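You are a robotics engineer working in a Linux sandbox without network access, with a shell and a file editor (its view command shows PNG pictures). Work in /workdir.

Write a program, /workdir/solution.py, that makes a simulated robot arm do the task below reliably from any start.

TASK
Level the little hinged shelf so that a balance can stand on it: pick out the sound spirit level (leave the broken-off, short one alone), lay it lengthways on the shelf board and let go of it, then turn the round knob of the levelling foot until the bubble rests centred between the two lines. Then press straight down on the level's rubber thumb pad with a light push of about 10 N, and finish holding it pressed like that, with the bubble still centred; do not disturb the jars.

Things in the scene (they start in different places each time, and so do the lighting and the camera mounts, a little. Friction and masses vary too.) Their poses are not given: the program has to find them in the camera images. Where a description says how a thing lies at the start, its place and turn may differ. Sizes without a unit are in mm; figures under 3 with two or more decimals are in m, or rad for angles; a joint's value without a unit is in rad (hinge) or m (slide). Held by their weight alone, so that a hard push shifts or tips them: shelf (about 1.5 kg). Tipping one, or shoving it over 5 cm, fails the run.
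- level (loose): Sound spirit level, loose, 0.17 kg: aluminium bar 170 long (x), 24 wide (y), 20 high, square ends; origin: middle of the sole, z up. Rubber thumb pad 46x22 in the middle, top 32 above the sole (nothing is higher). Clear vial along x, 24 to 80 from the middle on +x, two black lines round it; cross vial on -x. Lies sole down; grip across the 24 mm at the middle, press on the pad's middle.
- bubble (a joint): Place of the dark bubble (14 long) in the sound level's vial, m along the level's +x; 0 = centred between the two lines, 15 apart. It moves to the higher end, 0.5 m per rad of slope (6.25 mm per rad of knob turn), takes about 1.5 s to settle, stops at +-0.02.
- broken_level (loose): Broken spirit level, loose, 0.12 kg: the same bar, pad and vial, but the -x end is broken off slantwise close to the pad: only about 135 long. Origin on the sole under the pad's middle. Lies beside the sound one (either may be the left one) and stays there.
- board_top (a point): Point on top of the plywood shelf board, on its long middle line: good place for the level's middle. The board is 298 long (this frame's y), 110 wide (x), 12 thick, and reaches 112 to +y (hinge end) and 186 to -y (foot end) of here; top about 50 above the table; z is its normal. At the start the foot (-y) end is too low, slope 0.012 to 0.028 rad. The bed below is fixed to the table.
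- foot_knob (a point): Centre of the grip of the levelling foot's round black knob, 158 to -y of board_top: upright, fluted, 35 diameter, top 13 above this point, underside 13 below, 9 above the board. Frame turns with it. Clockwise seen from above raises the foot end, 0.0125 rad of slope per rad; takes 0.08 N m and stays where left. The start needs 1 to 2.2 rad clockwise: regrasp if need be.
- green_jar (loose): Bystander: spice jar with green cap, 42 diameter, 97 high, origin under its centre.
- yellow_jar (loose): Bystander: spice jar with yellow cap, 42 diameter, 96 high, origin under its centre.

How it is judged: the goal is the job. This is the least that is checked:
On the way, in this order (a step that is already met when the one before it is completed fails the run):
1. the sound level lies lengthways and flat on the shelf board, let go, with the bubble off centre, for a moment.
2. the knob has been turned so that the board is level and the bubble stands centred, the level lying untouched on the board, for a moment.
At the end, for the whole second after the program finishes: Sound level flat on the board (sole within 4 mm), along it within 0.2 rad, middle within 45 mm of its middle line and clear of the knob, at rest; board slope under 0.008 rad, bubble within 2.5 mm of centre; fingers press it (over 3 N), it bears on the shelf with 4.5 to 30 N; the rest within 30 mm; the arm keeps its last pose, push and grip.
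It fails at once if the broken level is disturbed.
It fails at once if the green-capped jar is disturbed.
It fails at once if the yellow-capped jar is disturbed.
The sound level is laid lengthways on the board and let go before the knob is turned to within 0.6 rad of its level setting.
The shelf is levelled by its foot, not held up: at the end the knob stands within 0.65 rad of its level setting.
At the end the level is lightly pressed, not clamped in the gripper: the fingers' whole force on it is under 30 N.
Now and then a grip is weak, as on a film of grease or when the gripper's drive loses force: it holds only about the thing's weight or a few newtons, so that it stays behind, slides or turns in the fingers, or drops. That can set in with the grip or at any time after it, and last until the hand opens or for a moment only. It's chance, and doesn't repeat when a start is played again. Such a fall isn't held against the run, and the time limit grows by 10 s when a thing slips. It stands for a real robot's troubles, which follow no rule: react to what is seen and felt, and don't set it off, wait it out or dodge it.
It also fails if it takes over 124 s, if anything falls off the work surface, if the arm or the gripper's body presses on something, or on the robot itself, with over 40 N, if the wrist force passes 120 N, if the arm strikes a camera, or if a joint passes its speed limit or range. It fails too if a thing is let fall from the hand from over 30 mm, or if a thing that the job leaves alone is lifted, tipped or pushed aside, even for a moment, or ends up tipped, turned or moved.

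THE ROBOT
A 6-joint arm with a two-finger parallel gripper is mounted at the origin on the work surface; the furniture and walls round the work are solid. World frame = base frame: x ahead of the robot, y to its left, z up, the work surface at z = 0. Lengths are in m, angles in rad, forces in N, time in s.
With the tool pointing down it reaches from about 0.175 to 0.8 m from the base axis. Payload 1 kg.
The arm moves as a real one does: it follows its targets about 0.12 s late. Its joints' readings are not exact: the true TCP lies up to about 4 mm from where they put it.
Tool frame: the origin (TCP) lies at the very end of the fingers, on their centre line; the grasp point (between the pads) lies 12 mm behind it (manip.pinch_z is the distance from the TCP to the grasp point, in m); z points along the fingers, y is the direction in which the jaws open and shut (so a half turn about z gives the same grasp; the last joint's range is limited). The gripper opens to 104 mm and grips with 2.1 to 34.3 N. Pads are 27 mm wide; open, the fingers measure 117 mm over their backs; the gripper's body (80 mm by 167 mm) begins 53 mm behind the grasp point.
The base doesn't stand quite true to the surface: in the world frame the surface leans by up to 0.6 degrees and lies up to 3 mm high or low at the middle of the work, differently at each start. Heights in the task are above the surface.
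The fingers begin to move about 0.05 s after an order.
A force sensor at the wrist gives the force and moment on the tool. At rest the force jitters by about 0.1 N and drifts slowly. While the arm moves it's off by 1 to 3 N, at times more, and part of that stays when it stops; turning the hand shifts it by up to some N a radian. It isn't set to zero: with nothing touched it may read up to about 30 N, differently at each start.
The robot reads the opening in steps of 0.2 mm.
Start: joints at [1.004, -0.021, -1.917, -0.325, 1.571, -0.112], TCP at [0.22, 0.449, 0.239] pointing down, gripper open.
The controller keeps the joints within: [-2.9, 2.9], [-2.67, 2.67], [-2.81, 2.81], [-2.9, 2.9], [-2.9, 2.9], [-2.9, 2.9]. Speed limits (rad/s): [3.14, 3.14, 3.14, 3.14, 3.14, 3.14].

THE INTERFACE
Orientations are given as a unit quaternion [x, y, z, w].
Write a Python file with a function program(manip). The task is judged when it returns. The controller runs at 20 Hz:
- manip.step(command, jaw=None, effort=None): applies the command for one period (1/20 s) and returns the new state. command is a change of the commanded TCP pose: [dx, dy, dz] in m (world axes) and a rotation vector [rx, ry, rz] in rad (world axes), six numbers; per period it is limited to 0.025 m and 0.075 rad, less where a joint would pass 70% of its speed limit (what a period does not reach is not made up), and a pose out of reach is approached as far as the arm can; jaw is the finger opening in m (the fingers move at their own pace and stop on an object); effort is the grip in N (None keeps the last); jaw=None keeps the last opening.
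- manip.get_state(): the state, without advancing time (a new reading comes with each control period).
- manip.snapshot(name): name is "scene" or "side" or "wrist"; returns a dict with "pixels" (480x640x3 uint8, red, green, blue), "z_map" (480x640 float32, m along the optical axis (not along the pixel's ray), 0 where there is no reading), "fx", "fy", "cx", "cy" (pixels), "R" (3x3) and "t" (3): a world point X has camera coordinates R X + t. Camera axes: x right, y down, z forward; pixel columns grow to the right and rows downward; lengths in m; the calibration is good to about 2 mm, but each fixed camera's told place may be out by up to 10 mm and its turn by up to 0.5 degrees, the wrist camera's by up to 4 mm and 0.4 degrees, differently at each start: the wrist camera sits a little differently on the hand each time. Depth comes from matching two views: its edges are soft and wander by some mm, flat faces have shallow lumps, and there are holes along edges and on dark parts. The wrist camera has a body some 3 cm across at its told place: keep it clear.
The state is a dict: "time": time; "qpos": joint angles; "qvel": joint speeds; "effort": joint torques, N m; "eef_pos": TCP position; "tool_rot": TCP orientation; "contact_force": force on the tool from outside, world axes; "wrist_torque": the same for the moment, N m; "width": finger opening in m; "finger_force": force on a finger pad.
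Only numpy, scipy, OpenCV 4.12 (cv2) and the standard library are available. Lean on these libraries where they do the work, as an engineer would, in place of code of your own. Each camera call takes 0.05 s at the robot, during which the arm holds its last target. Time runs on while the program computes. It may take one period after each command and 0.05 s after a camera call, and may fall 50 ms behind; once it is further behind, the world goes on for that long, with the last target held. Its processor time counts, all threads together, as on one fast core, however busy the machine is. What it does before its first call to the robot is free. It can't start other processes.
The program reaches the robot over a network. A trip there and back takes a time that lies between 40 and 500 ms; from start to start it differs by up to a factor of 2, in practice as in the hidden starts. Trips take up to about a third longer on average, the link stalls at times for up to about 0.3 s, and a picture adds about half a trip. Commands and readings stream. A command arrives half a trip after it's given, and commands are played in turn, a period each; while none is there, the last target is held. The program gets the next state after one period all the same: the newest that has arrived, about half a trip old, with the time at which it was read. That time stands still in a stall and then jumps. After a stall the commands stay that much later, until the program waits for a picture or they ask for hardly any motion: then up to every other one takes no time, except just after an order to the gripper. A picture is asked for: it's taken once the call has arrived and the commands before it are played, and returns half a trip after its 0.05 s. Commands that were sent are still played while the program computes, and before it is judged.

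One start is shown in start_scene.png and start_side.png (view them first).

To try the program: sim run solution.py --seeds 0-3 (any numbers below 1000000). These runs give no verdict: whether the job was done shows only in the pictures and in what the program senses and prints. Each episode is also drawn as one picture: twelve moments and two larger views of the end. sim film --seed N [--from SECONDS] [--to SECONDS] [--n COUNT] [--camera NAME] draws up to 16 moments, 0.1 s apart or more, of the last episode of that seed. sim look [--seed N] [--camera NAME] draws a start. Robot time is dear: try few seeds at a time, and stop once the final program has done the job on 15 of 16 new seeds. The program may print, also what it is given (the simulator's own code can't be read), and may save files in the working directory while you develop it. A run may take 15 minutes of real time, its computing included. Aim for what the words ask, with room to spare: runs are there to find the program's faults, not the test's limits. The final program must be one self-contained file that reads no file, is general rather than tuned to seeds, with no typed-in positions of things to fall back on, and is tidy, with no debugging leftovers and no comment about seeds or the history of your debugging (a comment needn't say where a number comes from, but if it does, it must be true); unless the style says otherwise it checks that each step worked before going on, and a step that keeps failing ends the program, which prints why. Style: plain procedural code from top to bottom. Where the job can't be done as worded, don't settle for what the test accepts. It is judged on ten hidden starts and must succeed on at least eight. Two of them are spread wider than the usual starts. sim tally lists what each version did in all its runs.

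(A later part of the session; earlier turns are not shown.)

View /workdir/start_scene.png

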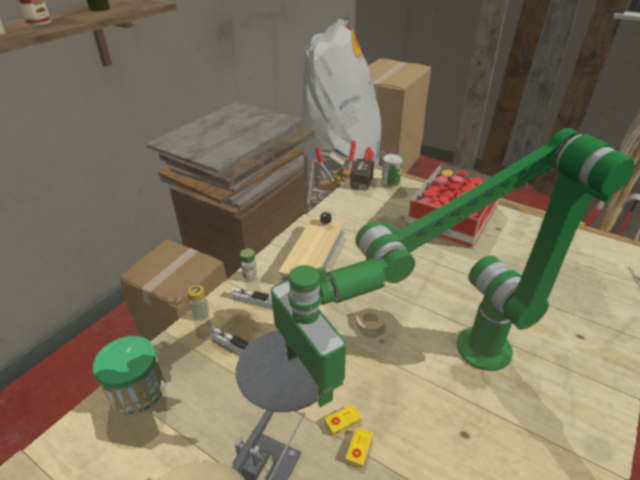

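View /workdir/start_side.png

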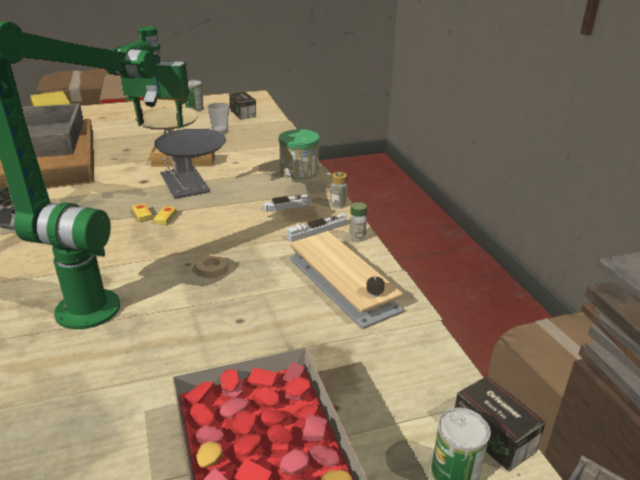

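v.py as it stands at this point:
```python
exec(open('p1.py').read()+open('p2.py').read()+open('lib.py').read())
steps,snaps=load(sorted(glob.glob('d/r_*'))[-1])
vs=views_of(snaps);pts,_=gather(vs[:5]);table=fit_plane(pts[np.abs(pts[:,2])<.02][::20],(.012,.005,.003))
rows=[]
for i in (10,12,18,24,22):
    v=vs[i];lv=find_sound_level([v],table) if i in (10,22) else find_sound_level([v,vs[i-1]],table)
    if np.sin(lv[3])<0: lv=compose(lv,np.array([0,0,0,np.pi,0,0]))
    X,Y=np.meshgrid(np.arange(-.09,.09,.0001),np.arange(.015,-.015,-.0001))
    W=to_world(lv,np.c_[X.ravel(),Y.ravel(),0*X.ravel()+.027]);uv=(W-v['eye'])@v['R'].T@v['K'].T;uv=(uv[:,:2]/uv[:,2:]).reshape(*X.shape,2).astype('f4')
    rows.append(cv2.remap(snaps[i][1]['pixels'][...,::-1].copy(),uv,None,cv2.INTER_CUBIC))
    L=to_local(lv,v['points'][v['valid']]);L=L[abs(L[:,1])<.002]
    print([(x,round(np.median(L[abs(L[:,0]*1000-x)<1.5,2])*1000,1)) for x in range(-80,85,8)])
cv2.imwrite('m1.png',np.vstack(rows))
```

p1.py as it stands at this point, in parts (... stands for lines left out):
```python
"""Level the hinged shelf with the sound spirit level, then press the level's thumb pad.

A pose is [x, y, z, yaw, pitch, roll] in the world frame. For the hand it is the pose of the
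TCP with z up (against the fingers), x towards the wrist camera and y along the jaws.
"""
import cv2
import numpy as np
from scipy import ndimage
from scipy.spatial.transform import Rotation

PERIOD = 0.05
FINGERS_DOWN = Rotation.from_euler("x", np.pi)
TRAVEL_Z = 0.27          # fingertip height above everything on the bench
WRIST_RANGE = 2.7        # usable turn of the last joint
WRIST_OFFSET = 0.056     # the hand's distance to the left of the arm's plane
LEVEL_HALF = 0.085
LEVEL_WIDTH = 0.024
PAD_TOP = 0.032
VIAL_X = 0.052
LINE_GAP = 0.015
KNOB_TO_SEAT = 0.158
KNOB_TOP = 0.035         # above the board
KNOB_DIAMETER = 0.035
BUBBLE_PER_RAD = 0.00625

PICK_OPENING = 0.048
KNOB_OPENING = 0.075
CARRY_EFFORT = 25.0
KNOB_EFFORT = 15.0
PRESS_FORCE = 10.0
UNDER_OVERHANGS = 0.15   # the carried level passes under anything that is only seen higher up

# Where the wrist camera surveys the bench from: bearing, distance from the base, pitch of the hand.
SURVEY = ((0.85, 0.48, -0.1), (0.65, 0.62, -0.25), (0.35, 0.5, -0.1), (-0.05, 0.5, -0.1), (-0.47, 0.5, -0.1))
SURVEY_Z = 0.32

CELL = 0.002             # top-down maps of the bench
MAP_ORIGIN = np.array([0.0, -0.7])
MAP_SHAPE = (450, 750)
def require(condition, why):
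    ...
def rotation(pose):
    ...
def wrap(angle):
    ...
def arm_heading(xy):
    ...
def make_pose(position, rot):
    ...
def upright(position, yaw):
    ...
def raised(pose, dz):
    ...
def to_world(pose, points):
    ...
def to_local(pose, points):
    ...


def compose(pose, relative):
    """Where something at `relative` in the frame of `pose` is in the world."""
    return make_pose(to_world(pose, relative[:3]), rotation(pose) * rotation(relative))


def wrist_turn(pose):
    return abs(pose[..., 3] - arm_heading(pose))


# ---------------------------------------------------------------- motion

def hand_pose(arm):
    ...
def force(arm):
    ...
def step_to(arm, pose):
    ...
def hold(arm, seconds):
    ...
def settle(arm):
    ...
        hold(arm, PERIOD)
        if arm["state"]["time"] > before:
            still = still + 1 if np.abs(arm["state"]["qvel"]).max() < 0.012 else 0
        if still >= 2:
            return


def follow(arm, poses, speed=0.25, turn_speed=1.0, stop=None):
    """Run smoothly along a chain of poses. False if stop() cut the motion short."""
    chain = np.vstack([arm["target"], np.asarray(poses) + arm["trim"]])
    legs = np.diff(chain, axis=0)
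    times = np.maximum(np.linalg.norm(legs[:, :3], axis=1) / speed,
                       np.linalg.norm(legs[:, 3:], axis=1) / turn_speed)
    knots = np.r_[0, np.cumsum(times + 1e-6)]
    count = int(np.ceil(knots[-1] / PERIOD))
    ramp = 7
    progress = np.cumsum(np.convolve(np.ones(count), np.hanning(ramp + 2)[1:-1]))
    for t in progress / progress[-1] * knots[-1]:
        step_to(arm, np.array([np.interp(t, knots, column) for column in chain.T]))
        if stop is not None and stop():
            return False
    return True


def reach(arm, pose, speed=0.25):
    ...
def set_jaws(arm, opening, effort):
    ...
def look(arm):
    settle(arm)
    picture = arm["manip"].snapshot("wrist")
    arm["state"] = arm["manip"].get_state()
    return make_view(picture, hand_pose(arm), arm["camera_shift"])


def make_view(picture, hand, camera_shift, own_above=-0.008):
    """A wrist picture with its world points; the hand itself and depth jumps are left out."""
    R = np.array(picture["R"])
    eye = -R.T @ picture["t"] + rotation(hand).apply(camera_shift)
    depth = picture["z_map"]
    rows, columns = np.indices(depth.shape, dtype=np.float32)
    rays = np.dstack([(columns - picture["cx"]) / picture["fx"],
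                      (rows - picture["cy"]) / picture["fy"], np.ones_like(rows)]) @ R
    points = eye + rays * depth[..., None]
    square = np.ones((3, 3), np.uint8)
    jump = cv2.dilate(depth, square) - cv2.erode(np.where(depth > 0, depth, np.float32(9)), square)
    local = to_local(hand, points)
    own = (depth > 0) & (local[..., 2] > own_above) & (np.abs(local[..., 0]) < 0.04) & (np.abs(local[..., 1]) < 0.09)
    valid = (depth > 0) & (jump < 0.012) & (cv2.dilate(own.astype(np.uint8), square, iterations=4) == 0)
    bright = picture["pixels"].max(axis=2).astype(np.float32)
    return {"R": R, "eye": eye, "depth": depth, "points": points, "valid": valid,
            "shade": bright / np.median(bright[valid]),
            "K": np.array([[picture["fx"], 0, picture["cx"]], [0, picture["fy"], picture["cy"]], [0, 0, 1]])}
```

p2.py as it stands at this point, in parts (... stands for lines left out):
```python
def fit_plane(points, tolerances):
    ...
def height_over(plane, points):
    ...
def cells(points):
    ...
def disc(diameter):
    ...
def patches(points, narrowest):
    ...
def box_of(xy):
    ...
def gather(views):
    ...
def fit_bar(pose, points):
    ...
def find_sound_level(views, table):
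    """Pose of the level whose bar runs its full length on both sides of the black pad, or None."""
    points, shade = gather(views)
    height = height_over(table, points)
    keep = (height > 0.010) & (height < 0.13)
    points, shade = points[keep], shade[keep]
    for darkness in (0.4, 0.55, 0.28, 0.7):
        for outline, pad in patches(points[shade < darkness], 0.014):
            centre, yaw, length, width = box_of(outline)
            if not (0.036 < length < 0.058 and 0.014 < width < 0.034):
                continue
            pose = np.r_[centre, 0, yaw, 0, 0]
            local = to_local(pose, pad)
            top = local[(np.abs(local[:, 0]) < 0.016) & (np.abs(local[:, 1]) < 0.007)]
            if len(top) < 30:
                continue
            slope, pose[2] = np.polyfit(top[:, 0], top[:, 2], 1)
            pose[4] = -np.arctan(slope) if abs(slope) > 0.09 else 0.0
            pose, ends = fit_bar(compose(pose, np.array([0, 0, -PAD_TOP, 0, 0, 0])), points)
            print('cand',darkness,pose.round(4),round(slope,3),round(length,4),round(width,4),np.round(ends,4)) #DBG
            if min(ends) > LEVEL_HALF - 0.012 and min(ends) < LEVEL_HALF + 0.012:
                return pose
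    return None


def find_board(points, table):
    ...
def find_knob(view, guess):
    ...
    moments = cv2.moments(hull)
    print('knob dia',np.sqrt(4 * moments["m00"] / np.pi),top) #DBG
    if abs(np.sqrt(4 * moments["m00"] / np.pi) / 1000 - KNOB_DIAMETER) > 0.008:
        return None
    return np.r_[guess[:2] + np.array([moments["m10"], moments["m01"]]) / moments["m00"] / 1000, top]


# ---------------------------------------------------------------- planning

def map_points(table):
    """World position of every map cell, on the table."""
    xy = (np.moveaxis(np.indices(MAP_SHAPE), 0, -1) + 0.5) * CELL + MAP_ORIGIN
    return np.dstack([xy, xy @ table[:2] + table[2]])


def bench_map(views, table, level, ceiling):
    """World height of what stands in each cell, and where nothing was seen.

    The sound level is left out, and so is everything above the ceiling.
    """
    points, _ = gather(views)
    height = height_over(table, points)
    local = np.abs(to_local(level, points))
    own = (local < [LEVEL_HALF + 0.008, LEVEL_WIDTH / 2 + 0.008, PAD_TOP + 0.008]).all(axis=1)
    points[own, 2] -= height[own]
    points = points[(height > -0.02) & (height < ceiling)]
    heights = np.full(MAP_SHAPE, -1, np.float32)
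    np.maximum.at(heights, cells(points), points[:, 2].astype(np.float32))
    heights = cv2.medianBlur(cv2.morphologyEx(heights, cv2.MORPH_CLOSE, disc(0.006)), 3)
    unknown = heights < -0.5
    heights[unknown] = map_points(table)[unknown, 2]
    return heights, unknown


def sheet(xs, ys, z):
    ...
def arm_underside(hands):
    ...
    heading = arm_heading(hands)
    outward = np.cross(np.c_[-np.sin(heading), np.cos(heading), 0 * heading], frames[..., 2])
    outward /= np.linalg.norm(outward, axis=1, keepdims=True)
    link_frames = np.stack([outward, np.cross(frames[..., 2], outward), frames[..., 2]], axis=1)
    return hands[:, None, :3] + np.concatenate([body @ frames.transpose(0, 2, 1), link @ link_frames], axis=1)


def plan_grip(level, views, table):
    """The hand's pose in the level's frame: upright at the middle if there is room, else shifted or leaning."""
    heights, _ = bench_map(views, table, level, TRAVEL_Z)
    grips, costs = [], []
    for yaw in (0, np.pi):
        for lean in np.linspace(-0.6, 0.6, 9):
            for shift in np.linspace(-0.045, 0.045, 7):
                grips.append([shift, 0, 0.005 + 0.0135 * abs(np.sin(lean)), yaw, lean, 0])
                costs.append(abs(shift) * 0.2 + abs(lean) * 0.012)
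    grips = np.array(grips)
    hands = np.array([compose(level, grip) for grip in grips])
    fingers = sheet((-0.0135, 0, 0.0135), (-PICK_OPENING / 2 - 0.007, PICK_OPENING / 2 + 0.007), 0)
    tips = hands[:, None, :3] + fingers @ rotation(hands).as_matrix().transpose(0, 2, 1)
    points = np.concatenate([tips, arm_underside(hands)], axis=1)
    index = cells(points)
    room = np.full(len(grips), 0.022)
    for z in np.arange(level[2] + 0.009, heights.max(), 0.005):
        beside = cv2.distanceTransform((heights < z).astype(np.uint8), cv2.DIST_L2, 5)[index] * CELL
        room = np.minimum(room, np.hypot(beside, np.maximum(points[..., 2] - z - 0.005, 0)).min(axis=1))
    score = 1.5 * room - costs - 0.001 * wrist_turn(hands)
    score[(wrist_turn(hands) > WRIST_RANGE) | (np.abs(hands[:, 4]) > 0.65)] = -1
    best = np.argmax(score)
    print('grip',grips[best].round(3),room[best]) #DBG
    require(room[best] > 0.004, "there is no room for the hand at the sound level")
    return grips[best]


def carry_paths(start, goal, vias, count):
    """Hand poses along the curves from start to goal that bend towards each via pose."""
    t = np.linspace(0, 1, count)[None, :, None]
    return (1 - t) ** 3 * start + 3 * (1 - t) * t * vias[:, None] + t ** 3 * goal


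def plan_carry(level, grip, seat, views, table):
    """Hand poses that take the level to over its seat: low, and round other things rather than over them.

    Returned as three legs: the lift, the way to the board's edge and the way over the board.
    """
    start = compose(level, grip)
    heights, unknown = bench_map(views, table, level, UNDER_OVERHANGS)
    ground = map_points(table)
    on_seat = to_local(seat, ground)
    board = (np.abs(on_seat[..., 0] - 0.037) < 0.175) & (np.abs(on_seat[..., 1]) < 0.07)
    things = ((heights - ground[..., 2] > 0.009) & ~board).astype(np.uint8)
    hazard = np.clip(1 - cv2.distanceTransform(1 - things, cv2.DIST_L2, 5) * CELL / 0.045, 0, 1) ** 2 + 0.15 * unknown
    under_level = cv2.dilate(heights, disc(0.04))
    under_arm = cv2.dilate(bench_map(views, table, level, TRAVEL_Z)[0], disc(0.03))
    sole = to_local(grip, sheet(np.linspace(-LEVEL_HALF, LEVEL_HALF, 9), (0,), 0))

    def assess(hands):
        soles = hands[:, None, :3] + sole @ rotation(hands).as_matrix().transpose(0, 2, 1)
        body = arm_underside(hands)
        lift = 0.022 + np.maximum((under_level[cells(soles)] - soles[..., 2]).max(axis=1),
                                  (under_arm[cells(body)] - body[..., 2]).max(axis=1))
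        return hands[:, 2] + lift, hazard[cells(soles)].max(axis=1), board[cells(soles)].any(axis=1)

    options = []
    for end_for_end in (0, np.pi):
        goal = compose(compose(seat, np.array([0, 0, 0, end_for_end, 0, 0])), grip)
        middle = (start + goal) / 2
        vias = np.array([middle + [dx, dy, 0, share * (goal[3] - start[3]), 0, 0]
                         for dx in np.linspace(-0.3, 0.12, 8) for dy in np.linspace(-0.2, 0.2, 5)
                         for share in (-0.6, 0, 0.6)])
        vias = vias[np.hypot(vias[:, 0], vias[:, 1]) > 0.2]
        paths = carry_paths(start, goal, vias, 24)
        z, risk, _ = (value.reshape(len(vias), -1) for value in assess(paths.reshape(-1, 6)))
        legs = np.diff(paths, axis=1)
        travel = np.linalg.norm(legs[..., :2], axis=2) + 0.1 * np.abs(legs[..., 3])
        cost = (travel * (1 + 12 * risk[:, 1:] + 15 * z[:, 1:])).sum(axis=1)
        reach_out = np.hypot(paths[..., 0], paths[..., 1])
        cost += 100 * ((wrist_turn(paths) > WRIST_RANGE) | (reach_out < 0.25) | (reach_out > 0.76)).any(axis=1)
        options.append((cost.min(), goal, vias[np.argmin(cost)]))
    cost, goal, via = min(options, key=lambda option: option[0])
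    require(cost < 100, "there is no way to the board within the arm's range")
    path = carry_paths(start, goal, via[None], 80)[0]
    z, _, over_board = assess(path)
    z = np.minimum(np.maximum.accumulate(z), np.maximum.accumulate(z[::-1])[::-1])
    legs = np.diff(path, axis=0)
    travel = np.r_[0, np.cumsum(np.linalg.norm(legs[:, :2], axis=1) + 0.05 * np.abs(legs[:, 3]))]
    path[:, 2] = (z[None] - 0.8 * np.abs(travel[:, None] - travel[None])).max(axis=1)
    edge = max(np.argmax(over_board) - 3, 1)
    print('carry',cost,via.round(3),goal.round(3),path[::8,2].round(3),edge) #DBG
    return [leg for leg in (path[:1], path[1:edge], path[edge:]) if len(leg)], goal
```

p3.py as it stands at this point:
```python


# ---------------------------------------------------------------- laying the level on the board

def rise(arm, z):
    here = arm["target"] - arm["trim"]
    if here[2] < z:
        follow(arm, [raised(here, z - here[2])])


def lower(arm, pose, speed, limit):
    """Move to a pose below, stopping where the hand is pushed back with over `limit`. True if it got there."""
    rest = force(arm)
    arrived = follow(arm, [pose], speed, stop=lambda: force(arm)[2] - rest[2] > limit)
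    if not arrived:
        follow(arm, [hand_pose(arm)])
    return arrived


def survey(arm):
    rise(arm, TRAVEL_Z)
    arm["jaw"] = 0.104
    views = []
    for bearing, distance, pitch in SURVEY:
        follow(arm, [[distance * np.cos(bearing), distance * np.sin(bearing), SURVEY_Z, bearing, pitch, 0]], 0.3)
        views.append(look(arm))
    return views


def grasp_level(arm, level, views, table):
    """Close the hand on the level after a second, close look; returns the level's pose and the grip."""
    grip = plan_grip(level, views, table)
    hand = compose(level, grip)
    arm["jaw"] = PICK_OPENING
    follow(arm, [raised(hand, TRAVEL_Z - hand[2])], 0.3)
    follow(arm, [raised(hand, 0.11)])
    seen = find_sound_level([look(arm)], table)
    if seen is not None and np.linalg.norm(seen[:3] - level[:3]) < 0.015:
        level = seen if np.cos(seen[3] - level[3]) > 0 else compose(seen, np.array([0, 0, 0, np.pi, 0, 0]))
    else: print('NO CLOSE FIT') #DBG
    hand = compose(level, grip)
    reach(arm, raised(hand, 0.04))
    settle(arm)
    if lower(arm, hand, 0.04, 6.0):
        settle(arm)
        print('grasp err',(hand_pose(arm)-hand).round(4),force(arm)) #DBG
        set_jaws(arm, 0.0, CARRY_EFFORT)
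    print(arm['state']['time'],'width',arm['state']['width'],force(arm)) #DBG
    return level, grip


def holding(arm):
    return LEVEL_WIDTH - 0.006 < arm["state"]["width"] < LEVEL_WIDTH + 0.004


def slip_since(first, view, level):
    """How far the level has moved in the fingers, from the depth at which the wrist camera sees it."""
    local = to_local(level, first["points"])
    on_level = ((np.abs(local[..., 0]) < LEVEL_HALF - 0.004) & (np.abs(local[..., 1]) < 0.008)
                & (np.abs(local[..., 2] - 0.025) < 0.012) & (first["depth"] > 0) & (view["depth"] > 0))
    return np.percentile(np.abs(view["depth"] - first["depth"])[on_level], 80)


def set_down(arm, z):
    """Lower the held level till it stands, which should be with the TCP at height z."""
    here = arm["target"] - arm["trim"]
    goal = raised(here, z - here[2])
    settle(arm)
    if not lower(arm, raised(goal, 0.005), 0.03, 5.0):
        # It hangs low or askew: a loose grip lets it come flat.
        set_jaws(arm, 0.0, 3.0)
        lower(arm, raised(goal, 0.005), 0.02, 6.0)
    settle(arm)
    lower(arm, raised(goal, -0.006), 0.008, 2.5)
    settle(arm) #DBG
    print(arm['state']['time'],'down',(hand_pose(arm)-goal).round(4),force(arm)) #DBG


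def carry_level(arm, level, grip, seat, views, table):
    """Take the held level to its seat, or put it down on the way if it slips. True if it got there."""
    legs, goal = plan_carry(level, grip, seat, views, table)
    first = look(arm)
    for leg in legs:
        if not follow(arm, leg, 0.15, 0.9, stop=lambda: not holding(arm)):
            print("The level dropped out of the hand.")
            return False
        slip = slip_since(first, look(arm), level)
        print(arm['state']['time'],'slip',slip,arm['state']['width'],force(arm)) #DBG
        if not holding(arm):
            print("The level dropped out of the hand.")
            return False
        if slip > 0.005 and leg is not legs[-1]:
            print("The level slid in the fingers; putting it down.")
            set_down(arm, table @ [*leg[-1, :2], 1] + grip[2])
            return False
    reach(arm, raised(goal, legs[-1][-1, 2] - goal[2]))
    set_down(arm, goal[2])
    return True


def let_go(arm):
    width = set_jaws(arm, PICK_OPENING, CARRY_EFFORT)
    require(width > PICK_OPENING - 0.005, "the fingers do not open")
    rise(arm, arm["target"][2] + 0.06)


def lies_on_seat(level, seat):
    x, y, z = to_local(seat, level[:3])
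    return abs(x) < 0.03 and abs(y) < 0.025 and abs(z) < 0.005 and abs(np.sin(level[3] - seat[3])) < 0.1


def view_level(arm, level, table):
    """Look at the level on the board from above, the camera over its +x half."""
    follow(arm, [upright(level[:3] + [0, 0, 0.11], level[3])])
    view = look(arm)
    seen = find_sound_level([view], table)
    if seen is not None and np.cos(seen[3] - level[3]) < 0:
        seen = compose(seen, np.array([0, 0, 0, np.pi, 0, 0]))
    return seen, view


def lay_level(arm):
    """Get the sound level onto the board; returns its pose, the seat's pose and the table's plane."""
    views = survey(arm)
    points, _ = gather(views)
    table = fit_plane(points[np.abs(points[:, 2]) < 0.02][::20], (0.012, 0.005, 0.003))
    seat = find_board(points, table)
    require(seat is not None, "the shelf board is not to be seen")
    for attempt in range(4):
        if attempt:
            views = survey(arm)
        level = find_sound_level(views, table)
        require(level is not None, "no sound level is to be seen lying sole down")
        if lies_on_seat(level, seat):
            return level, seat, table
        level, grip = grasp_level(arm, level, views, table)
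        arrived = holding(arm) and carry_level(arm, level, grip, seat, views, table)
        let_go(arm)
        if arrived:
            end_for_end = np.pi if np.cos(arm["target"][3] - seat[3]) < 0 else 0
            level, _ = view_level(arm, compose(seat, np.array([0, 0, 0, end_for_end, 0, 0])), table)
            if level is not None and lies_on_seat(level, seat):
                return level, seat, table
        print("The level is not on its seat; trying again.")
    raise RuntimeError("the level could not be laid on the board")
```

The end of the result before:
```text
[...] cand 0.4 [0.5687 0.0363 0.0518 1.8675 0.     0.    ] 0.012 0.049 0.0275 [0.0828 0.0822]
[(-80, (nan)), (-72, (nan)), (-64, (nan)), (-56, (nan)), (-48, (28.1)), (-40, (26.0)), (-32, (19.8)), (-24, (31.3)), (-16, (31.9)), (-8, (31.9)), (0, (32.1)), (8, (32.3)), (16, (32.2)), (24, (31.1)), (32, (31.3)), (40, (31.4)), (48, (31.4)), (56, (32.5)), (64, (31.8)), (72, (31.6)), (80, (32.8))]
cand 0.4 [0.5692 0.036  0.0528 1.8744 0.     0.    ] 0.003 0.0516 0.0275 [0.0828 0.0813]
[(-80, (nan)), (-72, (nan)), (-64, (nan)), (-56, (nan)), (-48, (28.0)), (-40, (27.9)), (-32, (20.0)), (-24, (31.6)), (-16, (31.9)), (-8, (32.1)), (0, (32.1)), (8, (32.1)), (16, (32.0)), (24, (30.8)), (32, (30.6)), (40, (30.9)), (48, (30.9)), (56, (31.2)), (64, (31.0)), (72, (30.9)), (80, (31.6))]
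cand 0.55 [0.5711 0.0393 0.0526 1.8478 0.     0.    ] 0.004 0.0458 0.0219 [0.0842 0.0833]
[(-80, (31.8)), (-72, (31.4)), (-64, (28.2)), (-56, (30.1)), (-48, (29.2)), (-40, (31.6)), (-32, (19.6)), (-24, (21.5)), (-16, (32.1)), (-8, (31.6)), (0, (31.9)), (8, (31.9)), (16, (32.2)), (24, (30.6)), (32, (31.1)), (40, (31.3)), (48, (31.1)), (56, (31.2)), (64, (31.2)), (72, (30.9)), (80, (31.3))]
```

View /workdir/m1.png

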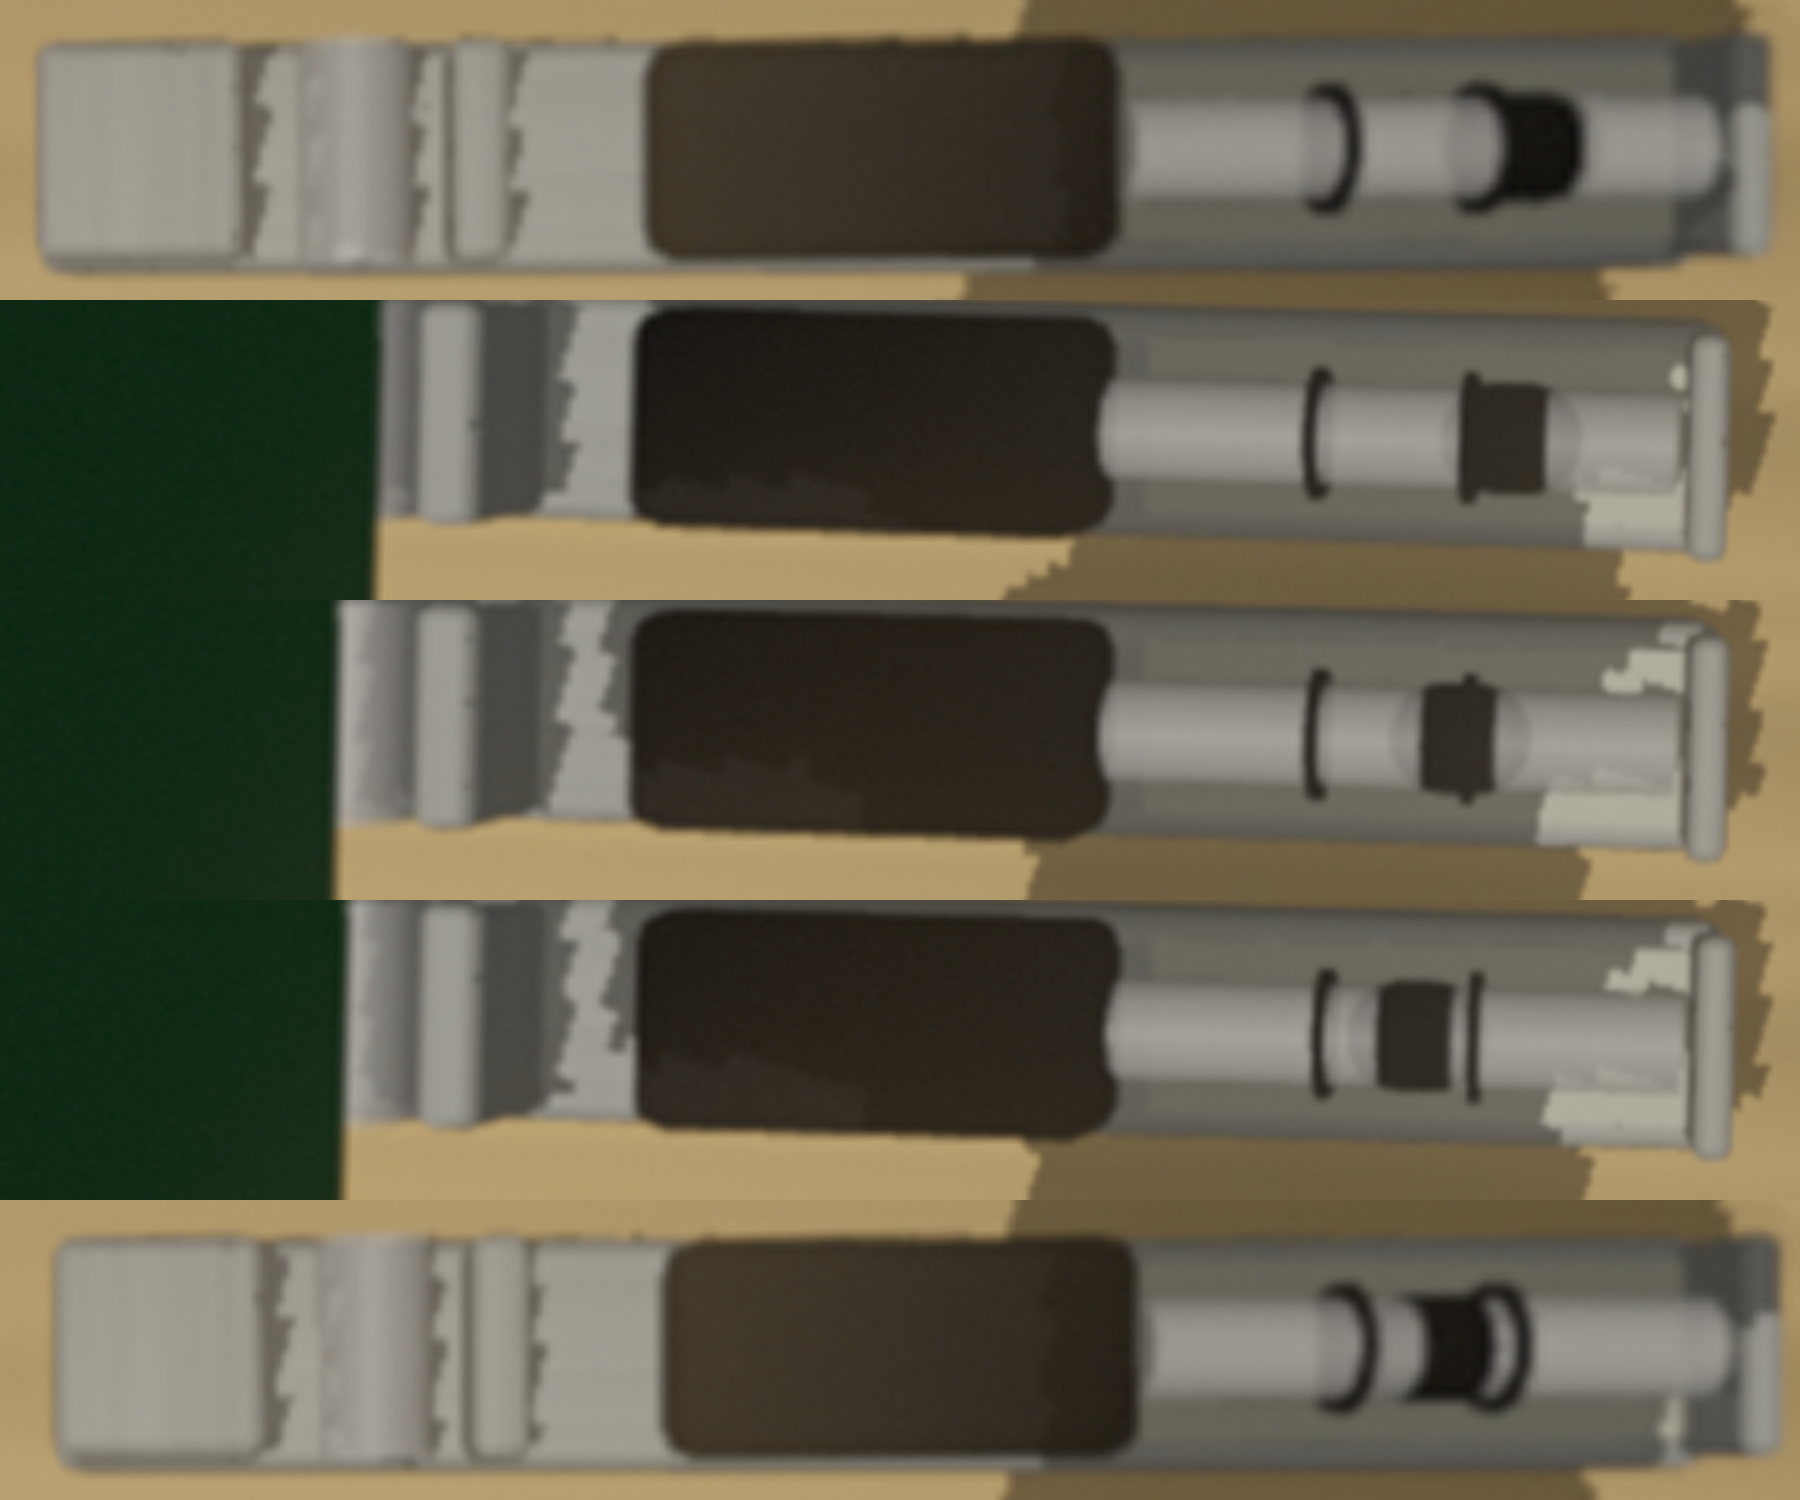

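```bash
cd /workdir; cat p1.py p2.py p3.py > src.py; python3 - <<'E'
s=open('src.py').read()
def rep(a,b,n=1):
    global s
    assert s.count(a)>=1,a
    s=s.replace(a,b)
def cut(a,b,new):
    global s
    i=s.index(a); j=s.index(b,i) if b else len(s); s=s[:i]+new+s[j:]
rep("from scipy import ndimage\n","from scipy.ndimage import gaussian_filter1d\n")
rep("BUBBLE_PER_RAD = 0.00625\n","""KNOB_RISE = 0.0033       # per rad clockwise
BUBBLE_BAND = 0.0075     # the part of the bubble that looks dark from above
BUBBLE_PER_RAD = 0.00625
""")
rep("PRESS_FORCE = 10.0\n","PRESS_FORCE = 10.0\nCENTRED = 0.0008         # the knob is turned until the bubble is this near the middle\nCARRY_GAP = 0.034        # under the carried level\n")
rep("turn_speed=1.0","turn_speed=1.2")
rep("hand, camera_shift, own_above=-0.008):","hand, camera_shift):"); rep("> own_above)","> -0.008)")
rep("def wrist_turn",'''def end_for_end(pose):
    return compose(pose, np.array([0, 0, 0, np.pi, 0, 0]))


def facing(pose, yaw):
    """The pose or its end-for-end twin, whichever points nearer to this yaw."""
    return pose if np.cos(pose[3] - yaw) > 0 else end_for_end(pose)


def wrist_turn''')
rep('''            if min(ends) > LEVEL_HALF - 0.012 and min(ends) < LEVEL_HALF + 0.012:
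                return pose
''','''            if abs(min(ends) - LEVEL_HALF) < 0.012:
                if abs(sum(ends) - 2 * LEVEL_HALF) < 0.005:
                    pose[:3] = to_world(pose, [(ends[0] - ends[1]) / 2, 0, 0])
                return pose
''')
rep('''

# ---------------------------------------------------------------- planning''','''

def read_bubble(view, level):
    """Match two lines and a bubble to the level's +x half: the bubble's offset, and the match (1 is perfect)."""
    step = 0.0002
    along = np.arange(0.028, 0.077, step)
    strip = to_world(level, sheet(along, np.linspace(-0.003, 0.003, 7), PAD_TOP - 0.001))
    image = (strip - view["eye"]) @ view["R"].T @ view["K"].T
    pixels = (image[:, :2] / image[:, 2:]).reshape(len(along), -1, 2).astype(np.float32)
    profile = cv2.remap(view["shade"], pixels, None, cv2.INTER_LINEAR).mean(axis=1)
    profile -= profile.mean()
    offsets = np.arange(-0.020, 0.0201, step)
    x = along - (VIAL_X + np.arange(-0.005, 0.0051, step))[:, None, None]
    lines = np.abs(np.abs(x) - LINE_GAP / 2) < 0.0007
    bubble = np.abs(x - offsets[:, None]) < BUBBLE_BAND / 2
    models = gaussian_filter1d(1.0 - (lines | bubble), 0.0005 / step, axis=2)
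    models -= models.mean(axis=2, keepdims=True)
    match = models @ profile / (np.linalg.norm(models, axis=2) * np.linalg.norm(profile) + 1e-9)
    return offsets[match.max(axis=0).argmax()], match.max()


# ---------------------------------------------------------------- planning''')
cut("def bench_map","    heights = np.full(MAP_SHAPE",'''def without_level(points, level, table):
    """The points with the level's own laid flat on the table."""
    own = (np.abs(to_local(level, points)) < [LEVEL_HALF + 0.008, LEVEL_WIDTH / 2 + 0.008, PAD_TOP + 0.008]).all(axis=1)
    points = points.copy()
    points[own, 2] -= height_over(table, points[own])
    return points


def bench_map(points, table, ceiling):
    """World height of what stands in each cell below the ceiling, and where nothing was seen."""
    height = height_over(table, points)
    points = points[(height > -0.02) & (height < ceiling)]
''')
rep("bench_map(views, table, level,","bench_map(bench, table,")
rep("def plan_grip(level, views, table)","def plan_grip(level, bench, table)")
rep("def plan_carry(level, grip, seat, views, table)","def plan_carry(level, grip, seat, bench, table)")
rep('''        lift = 0.022 + np.maximum((under_level[cells(soles)] - soles[..., 2]).max(axis=1),
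                                  (under_arm[cells(body)] - body[..., 2]).max(axis=1))''','''        lift = np.maximum((under_level[cells(soles)] - soles[..., 2]).max(axis=1) + CARRY_GAP,
                          (under_arm[cells(body)] - body[..., 2]).max(axis=1) + 0.02)''')
rep('''    for end_for_end in (0, np.pi):
        goal = compose(compose(seat, np.array([0, 0, 0, end_for_end, 0, 0])), grip)
''','''    for goal in (compose(seat, grip), compose(end_for_end(seat), grip)):
''')
rep("z, _, over_board = assess(path)","z, risk, over_board = assess(path)")
rep("    edge = max(np.argmax(over_board) - 3, 1)\n","""    clear = np.flatnonzero(risk[:max(np.argmax(over_board) - 3, 0)] < 0.3)
    edge = clear[-1] + 1 if len(clear) else 1
""")
rep("the lift, the way to the board's edge and the way over the board.","the lift, the way to the last free spot before the board, and the rest.")
cut("def rise(arm",None,'''def rise(arm, z):
    here = arm["target"] - arm["trim"]
    if here[2] < z:
        follow(arm, [raised(here, z - here[2])])


def lower(arm, pose, speed, limit):
    """Move to a pose below, stopping where the hand is pushed back with over `limit`. True if it got there."""
    rest = force(arm)
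    arrived = follow(arm, [pose], speed, stop=lambda: force(arm)[2] - rest[2] > limit)
    if arrived:
        settle(arm)
    if arrived and force(arm)[2] - rest[2] <= limit:
        return True
    follow(arm, [hand_pose(arm)])
    settle(arm)
    return False


def survey(arm):
    rise(arm, TRAVEL_Z)
    arm["jaw"] = FULL_OPENING
    views = []
    for bearing, distance, pitch in SURVEY:
        follow(arm, [[distance * np.cos(bearing), distance * np.sin(bearing), SURVEY_Z, bearing, pitch, 0]], 0.3)
        views.append(look(arm))
    return views


def find_again(arm, table):
    """Look for the level where the hand lost or left it, then over the whole bench."""
    rise(arm, TRAVEL_Z)
    arm["jaw"] = FULL_OPENING
    follow(arm, [upright(np.r_[arm["target"][:2], TRAVEL_Z], arm["target"][3])])
    level = find_sound_level([look(arm)], table)
    return level if level is not None else find_sound_level(survey(arm), table)


def grasp_level(arm, level, bench, table):
    """Close the hand on the level after a second, close look; returns the level's pose and the grip."""
    grip = plan_grip(level, bench, table)
    hand = compose(level, grip)
    arm["jaw"] = PICK_OPENING
    follow(arm, [raised(hand, TRAVEL_Z - hand[2])], 0.3)
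    follow(arm, [raised(hand, 0.11)])
    seen = find_sound_level([look(arm)], table)
    if seen is not None and np.linalg.norm(seen[:3] - level[:3]) < 0.015:
        level = facing(seen, level[3])
    else: print('NO CLOSE FIT') #DBG
    hand = compose(level, grip)
    reach(arm, raised(hand, 0.04))
    settle(arm)
    if lower(arm, hand, 0.04, 6.0):
        print('grasp err',(hand_pose(arm)-hand).round(4),force(arm)) #DBG
        set_jaws(arm, 0.0, CARRY_EFFORT)
    print(arm['state']['time'],'width',arm['state']['width'],force(arm)) #DBG
    return level, grip


def hand_empty(arm):
    return arm["state"]["width"] < 0.005


def slip_since(first, view, level):
    """How far the level has moved in the fingers, from the depth at which the wrist camera sees it."""
    local = to_local(level, first["points"])
    on_level = ((np.abs(local[..., 0]) < LEVEL_HALF - 0.004) & (np.abs(local[..., 1]) < 0.008)
                & (np.abs(local[..., 2] - 0.025) < 0.012) & (first["depth"] > 0) & (view["depth"] > 0))
    return np.percentile(np.abs(view["depth"] - first["depth"])[on_level], 80) if on_level.any() else np.inf


def set_down(arm, z):
    """Lower the held level till it stands, which should be with the TCP at height z."""
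    here = arm["target"] - arm["trim"]
    goal = raised(here, z - here[2])
    if not lower(arm, raised(goal, 0.004), 0.03, 5.0):
        # It hangs low or askew: a loose grip lets it come flat.
        set_jaws(arm, 0.0, 3.0)
        if not lower(arm, raised(goal, 0.004), 0.02, 5.0):
            return
    lower(arm, raised(goal, -0.006), 0.005, 2.0)
    print(arm['state']['time'],'down',(hand_pose(arm)-goal).round(4),force(arm)) #DBG


def carry_level(arm, level, grip, seat, bench, table):
    """Take the held level to its seat, or put it down on the way if it slips. True if it got there."""
    legs, goal = plan_carry(level, grip, seat, bench, table)
    first = look(arm)
    for leg in legs:
        follow(arm, leg, 0.15, 0.9, stop=lambda: hand_empty(arm))
        slip = slip_since(first, look(arm), level)
        print(arm['state']['time'],'slip',slip,arm['state']['width'],force(arm)) #DBG
        if hand_empty(arm):
            print("The level slipped out of the hand.")
            return False
        if slip > 0.005 and leg is not legs[-1]:
            print("The level slid in the fingers; putting it down.")
            set_down(arm, table @ [*leg[-1, :2], 1] + grip[2])
            return False
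    set_down(arm, goal[2])
    return True


def let_go(arm, opening, lift):
    require(set_jaws(arm, opening, CARRY_EFFORT) > opening - 0.005, "the fingers do not open")
    rise(arm, arm["target"][2] + lift)


def lies_on_seat(level, seat):
    x, y, z = to_local(seat, level[:3])
    return (abs(x) < 0.025 and abs(y) < 0.025 and abs(z) < 0.006
            and abs(np.sin(level[3] - seat[3])) < 0.1 and abs(level[4]) < 0.09)


def view_level(arm, level, table):
    """Look at the level on the board, the camera over its +x half: its pose (or None) and the view."""
    follow(arm, [upright(level[:3] + [0, 0, 0.11], level[3])])
    view = look(arm)
    seen = find_sound_level([view], table)
    return (None if seen is None else facing(seen, level[3])), view


def lay_level(arm):
    """Get the sound level onto the board; returns its pose, a view of it, the seat and the table's plane."""
    views = survey(arm)
    points, _ = gather(views)
    table = fit_plane(points[np.abs(points[:, 2]) < 0.02][::20], (0.012, 0.005, 0.003))
    seat = find_board(points, table)
    require(seat is not None, "the shelf board is not to be seen")
    level = find_sound_level(views, table)
    require(level is not None, "the sound level is not to be seen")
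    bench = without_level(points, level, table)
    for _ in range(4):
        if not lies_on_seat(level, seat):
            level, grip = grasp_level(arm, level, bench, table)
            gripped = abs(arm["state"]["width"] - LEVEL_WIDTH) < 0.003
            arrived = gripped and carry_level(arm, level, grip, seat, bench, table)
            let_go(arm, PICK_OPENING, 0.05)
            level = facing(seat, arm["target"][3]) if arrived else None
        if level is not None:
            level, view = view_level(arm, level, table)
        if level is not None and lies_on_seat(level, seat):
            return level, view, seat, table
        print("The level is not on its seat; looking for it.")
        level = find_again(arm, table)
        require(level is not None, "the sound level is not to be seen lying sole down")
    raise RuntimeError("the level could not be laid on the board")


# ---------------------------------------------------------------- levelling and pressing

def measure_bubble(arm, level, table):
    """Go and read the bubble; returns the level's pose and the bubble's offset along it."""
    for _ in range(3):
        seen, view = view_level(arm, level, table)
        level = level if seen is None else seen
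        offset, match = read_bubble(view, level)
        print(arm['state']['time'],'bubble',offset,match,seen is not None) #DBG
        if match > GOOD_MATCH:
            return level, offset
        if read_bubble(view, end_for_end(level))[1] > match:
            level = end_for_end(level)
    raise RuntimeError("the bubble cannot be read")


def sight_knob(arm, knob, yaw):
    follow(arm, [upright(knob + [0, 0, 0.025], yaw)])
    for _ in range(3):
        seen = find_knob(look(arm), knob)
        if seen is not None:
            return seen
    raise RuntimeError("the knob is not to be seen")


def calibrate_on_knob(arm, knob, yaw):
    """Sight the knob with the hand at two turns: the difference tells how far off the camera sits.

    Ends with the hand at `yaw`; returns the knob's true place.
    """
    sightings, frames = [], []
    for turn in (yaw - 1.6 * np.sign(yaw - arm["target"][3] + 0.5 * (yaw - arm_heading(knob))), yaw):
        sightings.append(sight_knob(arm, knob, turn))
        frames.append(rotation(hand_pose(arm)).as_matrix()[:, :2])
    shift = np.linalg.solve((frames[0] - frames[1])[:2], (sightings[1] - sightings[0])[:2])
    print('shift',shift) #DBG
    require(np.linalg.norm(shift) < 0.012, "the two sightings of the knob disagree")
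    arm["camera_shift"][:2] += shift
    return sightings[1] + frames[1] @ shift


def turn_knob(arm, knob, yaw, clockwise):
    """Grip the knob with the hand at `yaw`, turn it, following its rise, and let go."""
    hand = upright(knob - [0, 0, 0.02], yaw)
    reach(arm, raised(hand, 0.028))
    settle(arm)
    if lower(arm, hand, 0.04, 6.0) and abs(set_jaws(arm, 0.0, KNOB_EFFORT) - KNOB_DIAMETER) < 0.004:
        rest = force(arm)
        follow(arm, [hand + [0, 0, KNOB_RISE * clockwise, -clockwise, 0, 0]], turn_speed=0.7,
               stop=lambda: np.linalg.norm(force(arm) - rest) > 20)
        settle(arm)
        print(arm['state']['time'],'turned',clockwise,hand[3]-hand_pose(arm)[3],force(arm)-rest,arm['state']['width']) #DBG
    else:
        print("The fingers did not get hold of the knob.")
    let_go(arm, KNOB_OPENING, 0.045)


def centre_bubble(arm, level, offset, seat, table):
    """Turn the knob and read the bubble by turns until it is centred; returns the level's pose."""
    knob = to_world(seat, [KNOB_TO_SEAT, 0, KNOB_TOP])
    heading = arm_heading(knob)
    for _ in range(6):
        if abs(offset) <= CENTRED:
            break
        clockwise = np.clip(-offset * np.sign(np.cos(level[3] - seat[3])) / BUBBLE_PER_RAD, -2.5, 2.5)
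        # Start so as to end near the yaw from which the bubble is read.
        yaw = heading + np.clip(wrap(level[3] - heading) + clockwise,
                                -2.5 + max(clockwise, 0), 2.5 + min(clockwise, 0))
        arm["jaw"] = KNOB_OPENING
        if arm["camera_shift"].any():
            knob = sight_knob(arm, knob, yaw)
        else:
            knob = calibrate_on_knob(arm, knob, yaw)
        turn_knob(arm, knob, yaw, clockwise)
        knob[2] += KNOB_RISE * clockwise
        level, offset = measure_bubble(arm, level, table)
    require(abs(offset) <= CENTRED, "the knob does not bring the bubble to the middle")
    return level


def mean_force(arm):
    readings = []
    for _ in range(6):
        hold(arm, PERIOD)
        readings.append(force(arm))
    return np.mean(readings, axis=0)


def press_pad(arm, level):
    """Press on the pad with the closed fingertips, easing off any sideways force. True if the push holds."""
    pad = upright(to_world(level, [0, 0, PAD_TOP]), level[3])
    arm["jaw"], arm["effort"] = 0.0, 10.0
    reach(arm, raised(pad, 0.008))
    settle(arm)
    rest = mean_force(arm)
    follow(arm, [raised(pad, -0.006)], 0.005, stop=lambda: force(arm)[2] - rest[2] > 1.5)
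    settle(arm)
    for _ in range(16):
        excess = mean_force(arm) - rest - [0, 0, PRESS_FORCE]
        print(arm['state']['time'],'press',excess.round(2),round(arm['state']['finger_force'],2),to_local(pad,hand_pose(arm)[:3]).round(4)) #DBG
        if abs(excess[2]) < 0.7 and np.linalg.norm(excess[:2]) < 1.5:
            break
        follow(arm, [arm["target"] - arm["trim"] + np.r_[np.clip(excess * 0.00014, -0.0015, 0.0015), 0, 0, 0]])
        hold(arm, 0.3)
        if np.linalg.norm(hand_pose(arm)[:3] - pad[:3]) > 0.01:
            return False
    return abs(mean_force(arm)[2] - rest[2] - PRESS_FORCE) < 2.5


def do_job(arm):
    level, view, seat, table = lay_level(arm)
    offset, match = read_bubble(view, level)
    other_match = read_bubble(view, end_for_end(level))[1]
    print(arm['state']['time'],'laid',to_local(seat,level[:3]),offset,match,other_match) #DBG
    if match < max(GOOD_MATCH, other_match):
        level, offset = measure_bubble(arm, end_for_end(level) if other_match > match else level, table)
    for _ in range(3):
        level = centre_bubble(arm, level, offset, seat, table)
        if press_pad(arm, level):
            offset, match = read_bubble(look(arm), level)
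            print(arm['state']['time'],'final',offset,match,arm['state']['finger_force']) #DBG
            if match > GOOD_MATCH and abs(offset) < 2 * CENTRED:
                print(f"Done: pressing the pad, the bubble {1000 * abs(offset):.1f} mm from the middle.")
                return
        print("The press did not end as it should; trying again.")
        rise(arm, level[2] + 0.08)
        arm["jaw"] = PICK_OPENING
        level, offset = measure_bubble(arm, level, table)
    raise RuntimeError("the pad could not be pressed with the bubble centred")


def program(manip):
    arm = {"manip": manip, "state": manip.get_state(), "jaw": FULL_OPENING, "effort": CARRY_EFFORT,
           "trim": np.zeros(6), "camera_shift": np.zeros(3)}
    arm["target"] = hand_pose(arm)
    try:
        do_job(arm)
    except RuntimeError as why:
        print(f"Stopped: {why}.")
''')
rep("PICK_OPENING = 0.048\n","FULL_OPENING = 0.104\nPICK_OPENING = 0.048\n")
rep("CARRY_GAP =","GOOD_MATCH = 0.8         # between the vial's picture and its model\nCARRY_GAP =")
rep("for turn in (yaw - 1.6 * np.sign(yaw - arm[\"target\"][3] + 0.5 * (yaw - arm_heading(knob))), yaw):","for turn in (yaw - np.copysign(1.6, yaw - arm_heading(knob)), yaw):")
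open('src.py','w').write(s)
E
cat > v.py <<'E'
exec(open('src.py').read()+open('lib.py').read())
steps,snaps=load(sorted(glob.glob('d/r_*'))[-1])
vs=views_of(snaps);pts,_=gather(vs[:5]);table=fit_plane(pts[np.abs(pts[:,2])<.02][::20],(.012,.005,.003))
for i in (5,10,12,16,18,22,24):
    v=vs[i];lv=find_sound_level([v],table) if i in (5,10,16,22) else find_sound_level([v,vs[i-1]],table)
    t=time.time();print(i,read_bubble(v,lv),read_bubble(v,end_for_end(lv)),time.time()-t)
E
python3 v.py | grep -v cand; cat > mk.sh <<'E'
cat src.py rec.py > dev.py; grep -v '#DBG' src.py > solution.py
E
sh mk.sh; sim run dev.py --seeds 0,9
```

```text
5 (np.float64(-0.00020000000000012022), np.float64(0.9769086973046374)) (np.float64(-0.009800000000000062), np.float64(0.6735997561692735)) 0.15731334686279297
10 (np.float64(0.011599999999999808), np.float64(0.9862474920827262)) (np.float64(-0.009400000000000065), np.float64(0.6594456661811154)) 0.13893365859985352
12 (np.float64(0.011999999999999806), np.float64(0.9899949655966327)) (np.float64(0.015399999999999785), np.float64(0.39567325106396417)) 0.19559431076049805
16 (np.float64(0.006599999999999839), np.float64(0.9843312537587483)) (np.float64(-0.009000000000000067), np.float64(0.6078045491684203)) 0.15668916702270508
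18 (np.float64(0.006799999999999837), np.float64(0.9878662013533438)) (np.float64(0.019999999999999758), np.float64(0.42549569271409343)) 0.1698744297027588
22 (np.float64(0.00139999999999987), np.float64(0.9787487973303601)) (np.float64(-0.009200000000000066), np.float64(0.6551755696390049)) 0.15048527717590332
24 (np.float64(0.0017999999999998677), np.float64(0.9907681387270048)) (np.float64(0.018399999999999767), np.float64(0.4067382050004056)) 0.14801764488220215
seed 0: ran (70.32 s, 0.85 s of it while the program computed)
  peaks (forces smoothed over 0.04 s; joint_speed as a share of its limit): {'wrist_N': 11.76, 'joint_speed': 0.38}
  printed:
    cand 0.4 [0.4677 0.4431 0.0079 3.3458 0.     0.    ] 0.003 0.0436 0.0213 [0.0821 0.0843]
    grip [ 0.     0.     0.009  0.    -0.3    0.   ] 0.022
    cand 0.4 [ 0.2946  0.549   0.0318 -2.1316  0.6546  0.2734] -0.845 0.0486 0.0226 [0.0688 0.0506]
    cand 0.4 [0.4746 0.4473 0.0077 3.3305 0.     0.    ] -0.006 0.0438 0.0221 [0.0862 0.0625]
    cand 0.55 [0.4739 0.4472 0.0077 3.3316 0.     0.    ] -0.008 0.0451 0.0225 [0.0854 0.0633]
    cand 0.28 [0.4741 0.4473 0.0077 3.3309 0.     0.    ] -0.008 0.0429 0.022 [0.0857 0.063 ]
    NO CLOSE FIT
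    grasp err [-0.0001 -0.0001 -0.0003 -0.0001 -0.0006  0.0002] [  1.27093073   6.15191453 -20.82809912]
    20.5417 width 0.023829 [  1.22741169   5.64561774 -19.69409146]
    carry 1.7482382850631348 [ 2.990e-01  7.800e-02  4.000e-02  1.074e+00 -3.170e-01 -1.000e-03] [ 0.609 -0.087  0.063  1.28  -0.333 -0.002] [0.054 0.054 0.054 0.054 0.054 0.054 0.054 0.054 0.054 0.09 ] 70
    22.9667 slip 0.0012081983 0.023829 [  1.20529094   5.97755588 -23.15709329]
    28.7583 slip 0.0012247144 0.023829 [  6.54152345  13.84172723 -22.75371945]
    31.1 slip 0.0012102723 0.023829 [  5.92869692  13.5400258  -22.36578152]
    35.4083 down [ 0.0014 -0.0003  0.0001 -0.0029 -0.006  -0.0049] [  5.31116682  13.65041112 -14.81902345]
    cand 0.4 [ 0.6093 -0.0935  0.0545  1.2761  0.      0.    ] 0.033 0.0454 0.0214 [0.0843 0.0865]
    38.25 laid [0.00759322 0.00197052 0.00110264] 0.0129999999999998 0.9918201689793285 0.38598769241121916
    knob dia 34.88282745311105 0.08448836473160443
    knob dia 35.60636221062781 0.0844907585894526
    shift [0.00184367 0.00086519]
    51.0917 turned 2.0799999999999677 2.0772908659749154 [ 8.88019801 -3.31214871  4.04192769] 0.034644999999999995
    cand 0.4 [ 0.6092 -0.0912  0.0572  1.275   0.      0.    ] 0.0 0.0471 0.0219 [0.0847 0.085 ]
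    54.6833 bubble -1.214306433183765e-16 0.9844972853322214 True
    60.0583 press [-2.3  0.8 -3.7] 3.29 [ 0.0001 -0.0009 -0.0009]
    61.0167 press [-2.55  0.48 -2.9 ] 3.68 [ 0.0001 -0.001  -0.001 ]
    61.9833 press [-3.52  0.76 -1.29] 4.56 [ 0.0001 -0.001  -0.001 ]
    62.9333 press [-3.51  0.71 -0.19] 5.07 [ 0.0001 -0.0011 -0.001 ]
    63.85 press [-1.69  0.25 -0.91] 4.74 [ 0.0001 -0.0011 -0.001 ]
    64.825 press [-0.94  0.05 -1.06] 4.54 [ 0.0001 -0.001  -0.001 ]
    65.7083 press [-0.77  0.01 -0.95] 4.57 [ 0.0001 -0.001  -0.001 ]
    66.7 press [-0.58 -0.04 -0.86] 4.61 [ 0.0001 -0.001  -0.001 ]
    67.6333 press [-0.53  0.08 -0.67] 4.68 [ 0.0001 -0.001  -0.001 ]
    68.85 final -1.214306433183765e-16 0.9926913996166165 4.682433560823323
    Done: pressing the pad, the bubble 0.0 mm from the middle.
    saved d/r_220184_7069.pkl
seed 9: ran (66.97 s, 1.38 s of it while the program computed)
  peaks (forces smoothed over 0.04 s; joint_speed as a share of its limit): {'wrist_N': 10.91, 'joint_speed': 0.38}
  printed:
    cand 0.4 [4.2850e-01 2.7590e-01 9.0000e-04 3.1277e+00 0.0000e+00 0.0000e+00] 0.003 0.0448 0.0253 [0.0511 0.0854]
    cand 0.4 [5.5980e-01 1.9200e-01 1.2000e-03 2.8919e+00 0.0000e+00 0.0000e+00] -0.011 0.045 0.0272 [0.0842 0.0846]
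    grip [-0.045  0.     0.009  0.    -0.3    0.   ] 0.022
    cand 0.4 [5.6190e-01 1.9570e-01 1.6000e-03 2.8914e+00 0.0000e+00 0.0000e+00] 0.008 0.0446 0.0216 [0.0867 0.083 ]
    grasp err [-0.0001  0.     -0.0003 -0.     -0.0005  0.0001] [ -8.90254458  -1.99009449 -10.14427879]
    19.6167 width 0.023829 [ -8.74590345  -2.22376231 -10.27104405]
    carry 1.0082792628263026 [ 6.020e-01 -5.000e-03  3.600e-02  1.623e+00 -3.050e-01  1.000e-03] [ 0.48  -0.196  0.062  1.738 -0.31   0.003] [0.047 0.047 0.047 0.047 0.047 0.048 0.048 0.066 0.098 0.098] 62
    22.1333 slip 0.0012038833 0.023829 [ -8.92209826  -1.96720666 -12.144722  ]
    25.425 slip 0.0012164981 0.023829 [ -7.52393474  -3.75265666 -12.01894296]
    27.4833 slip 0.0012329221 0.023829 [ -7.46844082  -3.53944784 -11.49062597]
    31.6 down [ 0.001  -0.0004 -0.0003  0.0009  0.001  -0.004 ] [-7.68722664 -3.83251788 -4.53015041]
    cand 0.4 [ 0.4745 -0.1518  0.0531  1.7462  0.      0.    ] 0.018 0.0441 0.0217 [0.0834 0.0869]
    34.8917 laid [ 2.61811261e-03  1.84948555e-03 -3.95945934e-05] 0.007799999999999831 0.9745630330519632 0.6565991775110295
    knob dia 35.795649083854414 0.08619192192011203
    knob dia 35.39132153129995 0.08616623337726309
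    shift [-0.00056767  0.00182068]
    46.9 turned 1.247999999999973 1.245942031636722 [-0.6979246  -2.58234779  3.45400309] 0.034644999999999995
    cand 0.4 [ 0.4726 -0.1519  0.0547  1.7445  0.      0.    ] -0.005 0.0444 0.0219 [0.0833 0.0838]
    50.325 bubble 0.00019999999999987736 0.9750350173849174 True
    55.75 press [-2.38  1.   -3.37] 3.39 [ 0.0001 -0.0012 -0.0014]
    56.675 press [-2.83  1.06 -2.49] 3.87 [ 0.0001 -0.0012 -0.0014]
    57.575 press [-3.01  1.07 -1.1 ] 4.47 [ 0.0001 -0.0012 -0.0014]
    58.5583 press [-3.11  1.25 -0.06] 5.01 [ 0.0001 -0.0012 -0.0014]
    59.5417 press [-1.79  0.8  -0.67] 4.76 [ 0.0001 -0.0012 -0.0014]
    60.4917 press [-0.69  0.48 -1.52] 4.37 [ 0.0001 -0.0011 -0.0014]
    61.45 press [-0.92  0.55 -1.04] 4.58 [ 0.0001 -0.0012 -0.0014]
    62.4 press [-0.9   0.59 -0.7 ] 4.79 [ 0.0001 -0.0012 -0.0014]
    63.325 press [-0.6   0.37 -1.04] 4.64 [ 0.0001 -0.0011 -0.0014]
    64.275 press [-0.8   0.35 -0.68] 4.8 [ 0.0001 -0.0011 -0.0014]
    65.4833 final 0.00039999999999987615 0.9761440303049618 4.800992921222473
    Done: pressing the pad, the bubble 0.4 mm from the middle.
    saved d/r_220181_7056.pkl
seed 0 drawn, picture: /workdir/pics/film_7_0.png
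seed 9 drawn, picture: /workdir/pics/film_7_9.png
2 run
```

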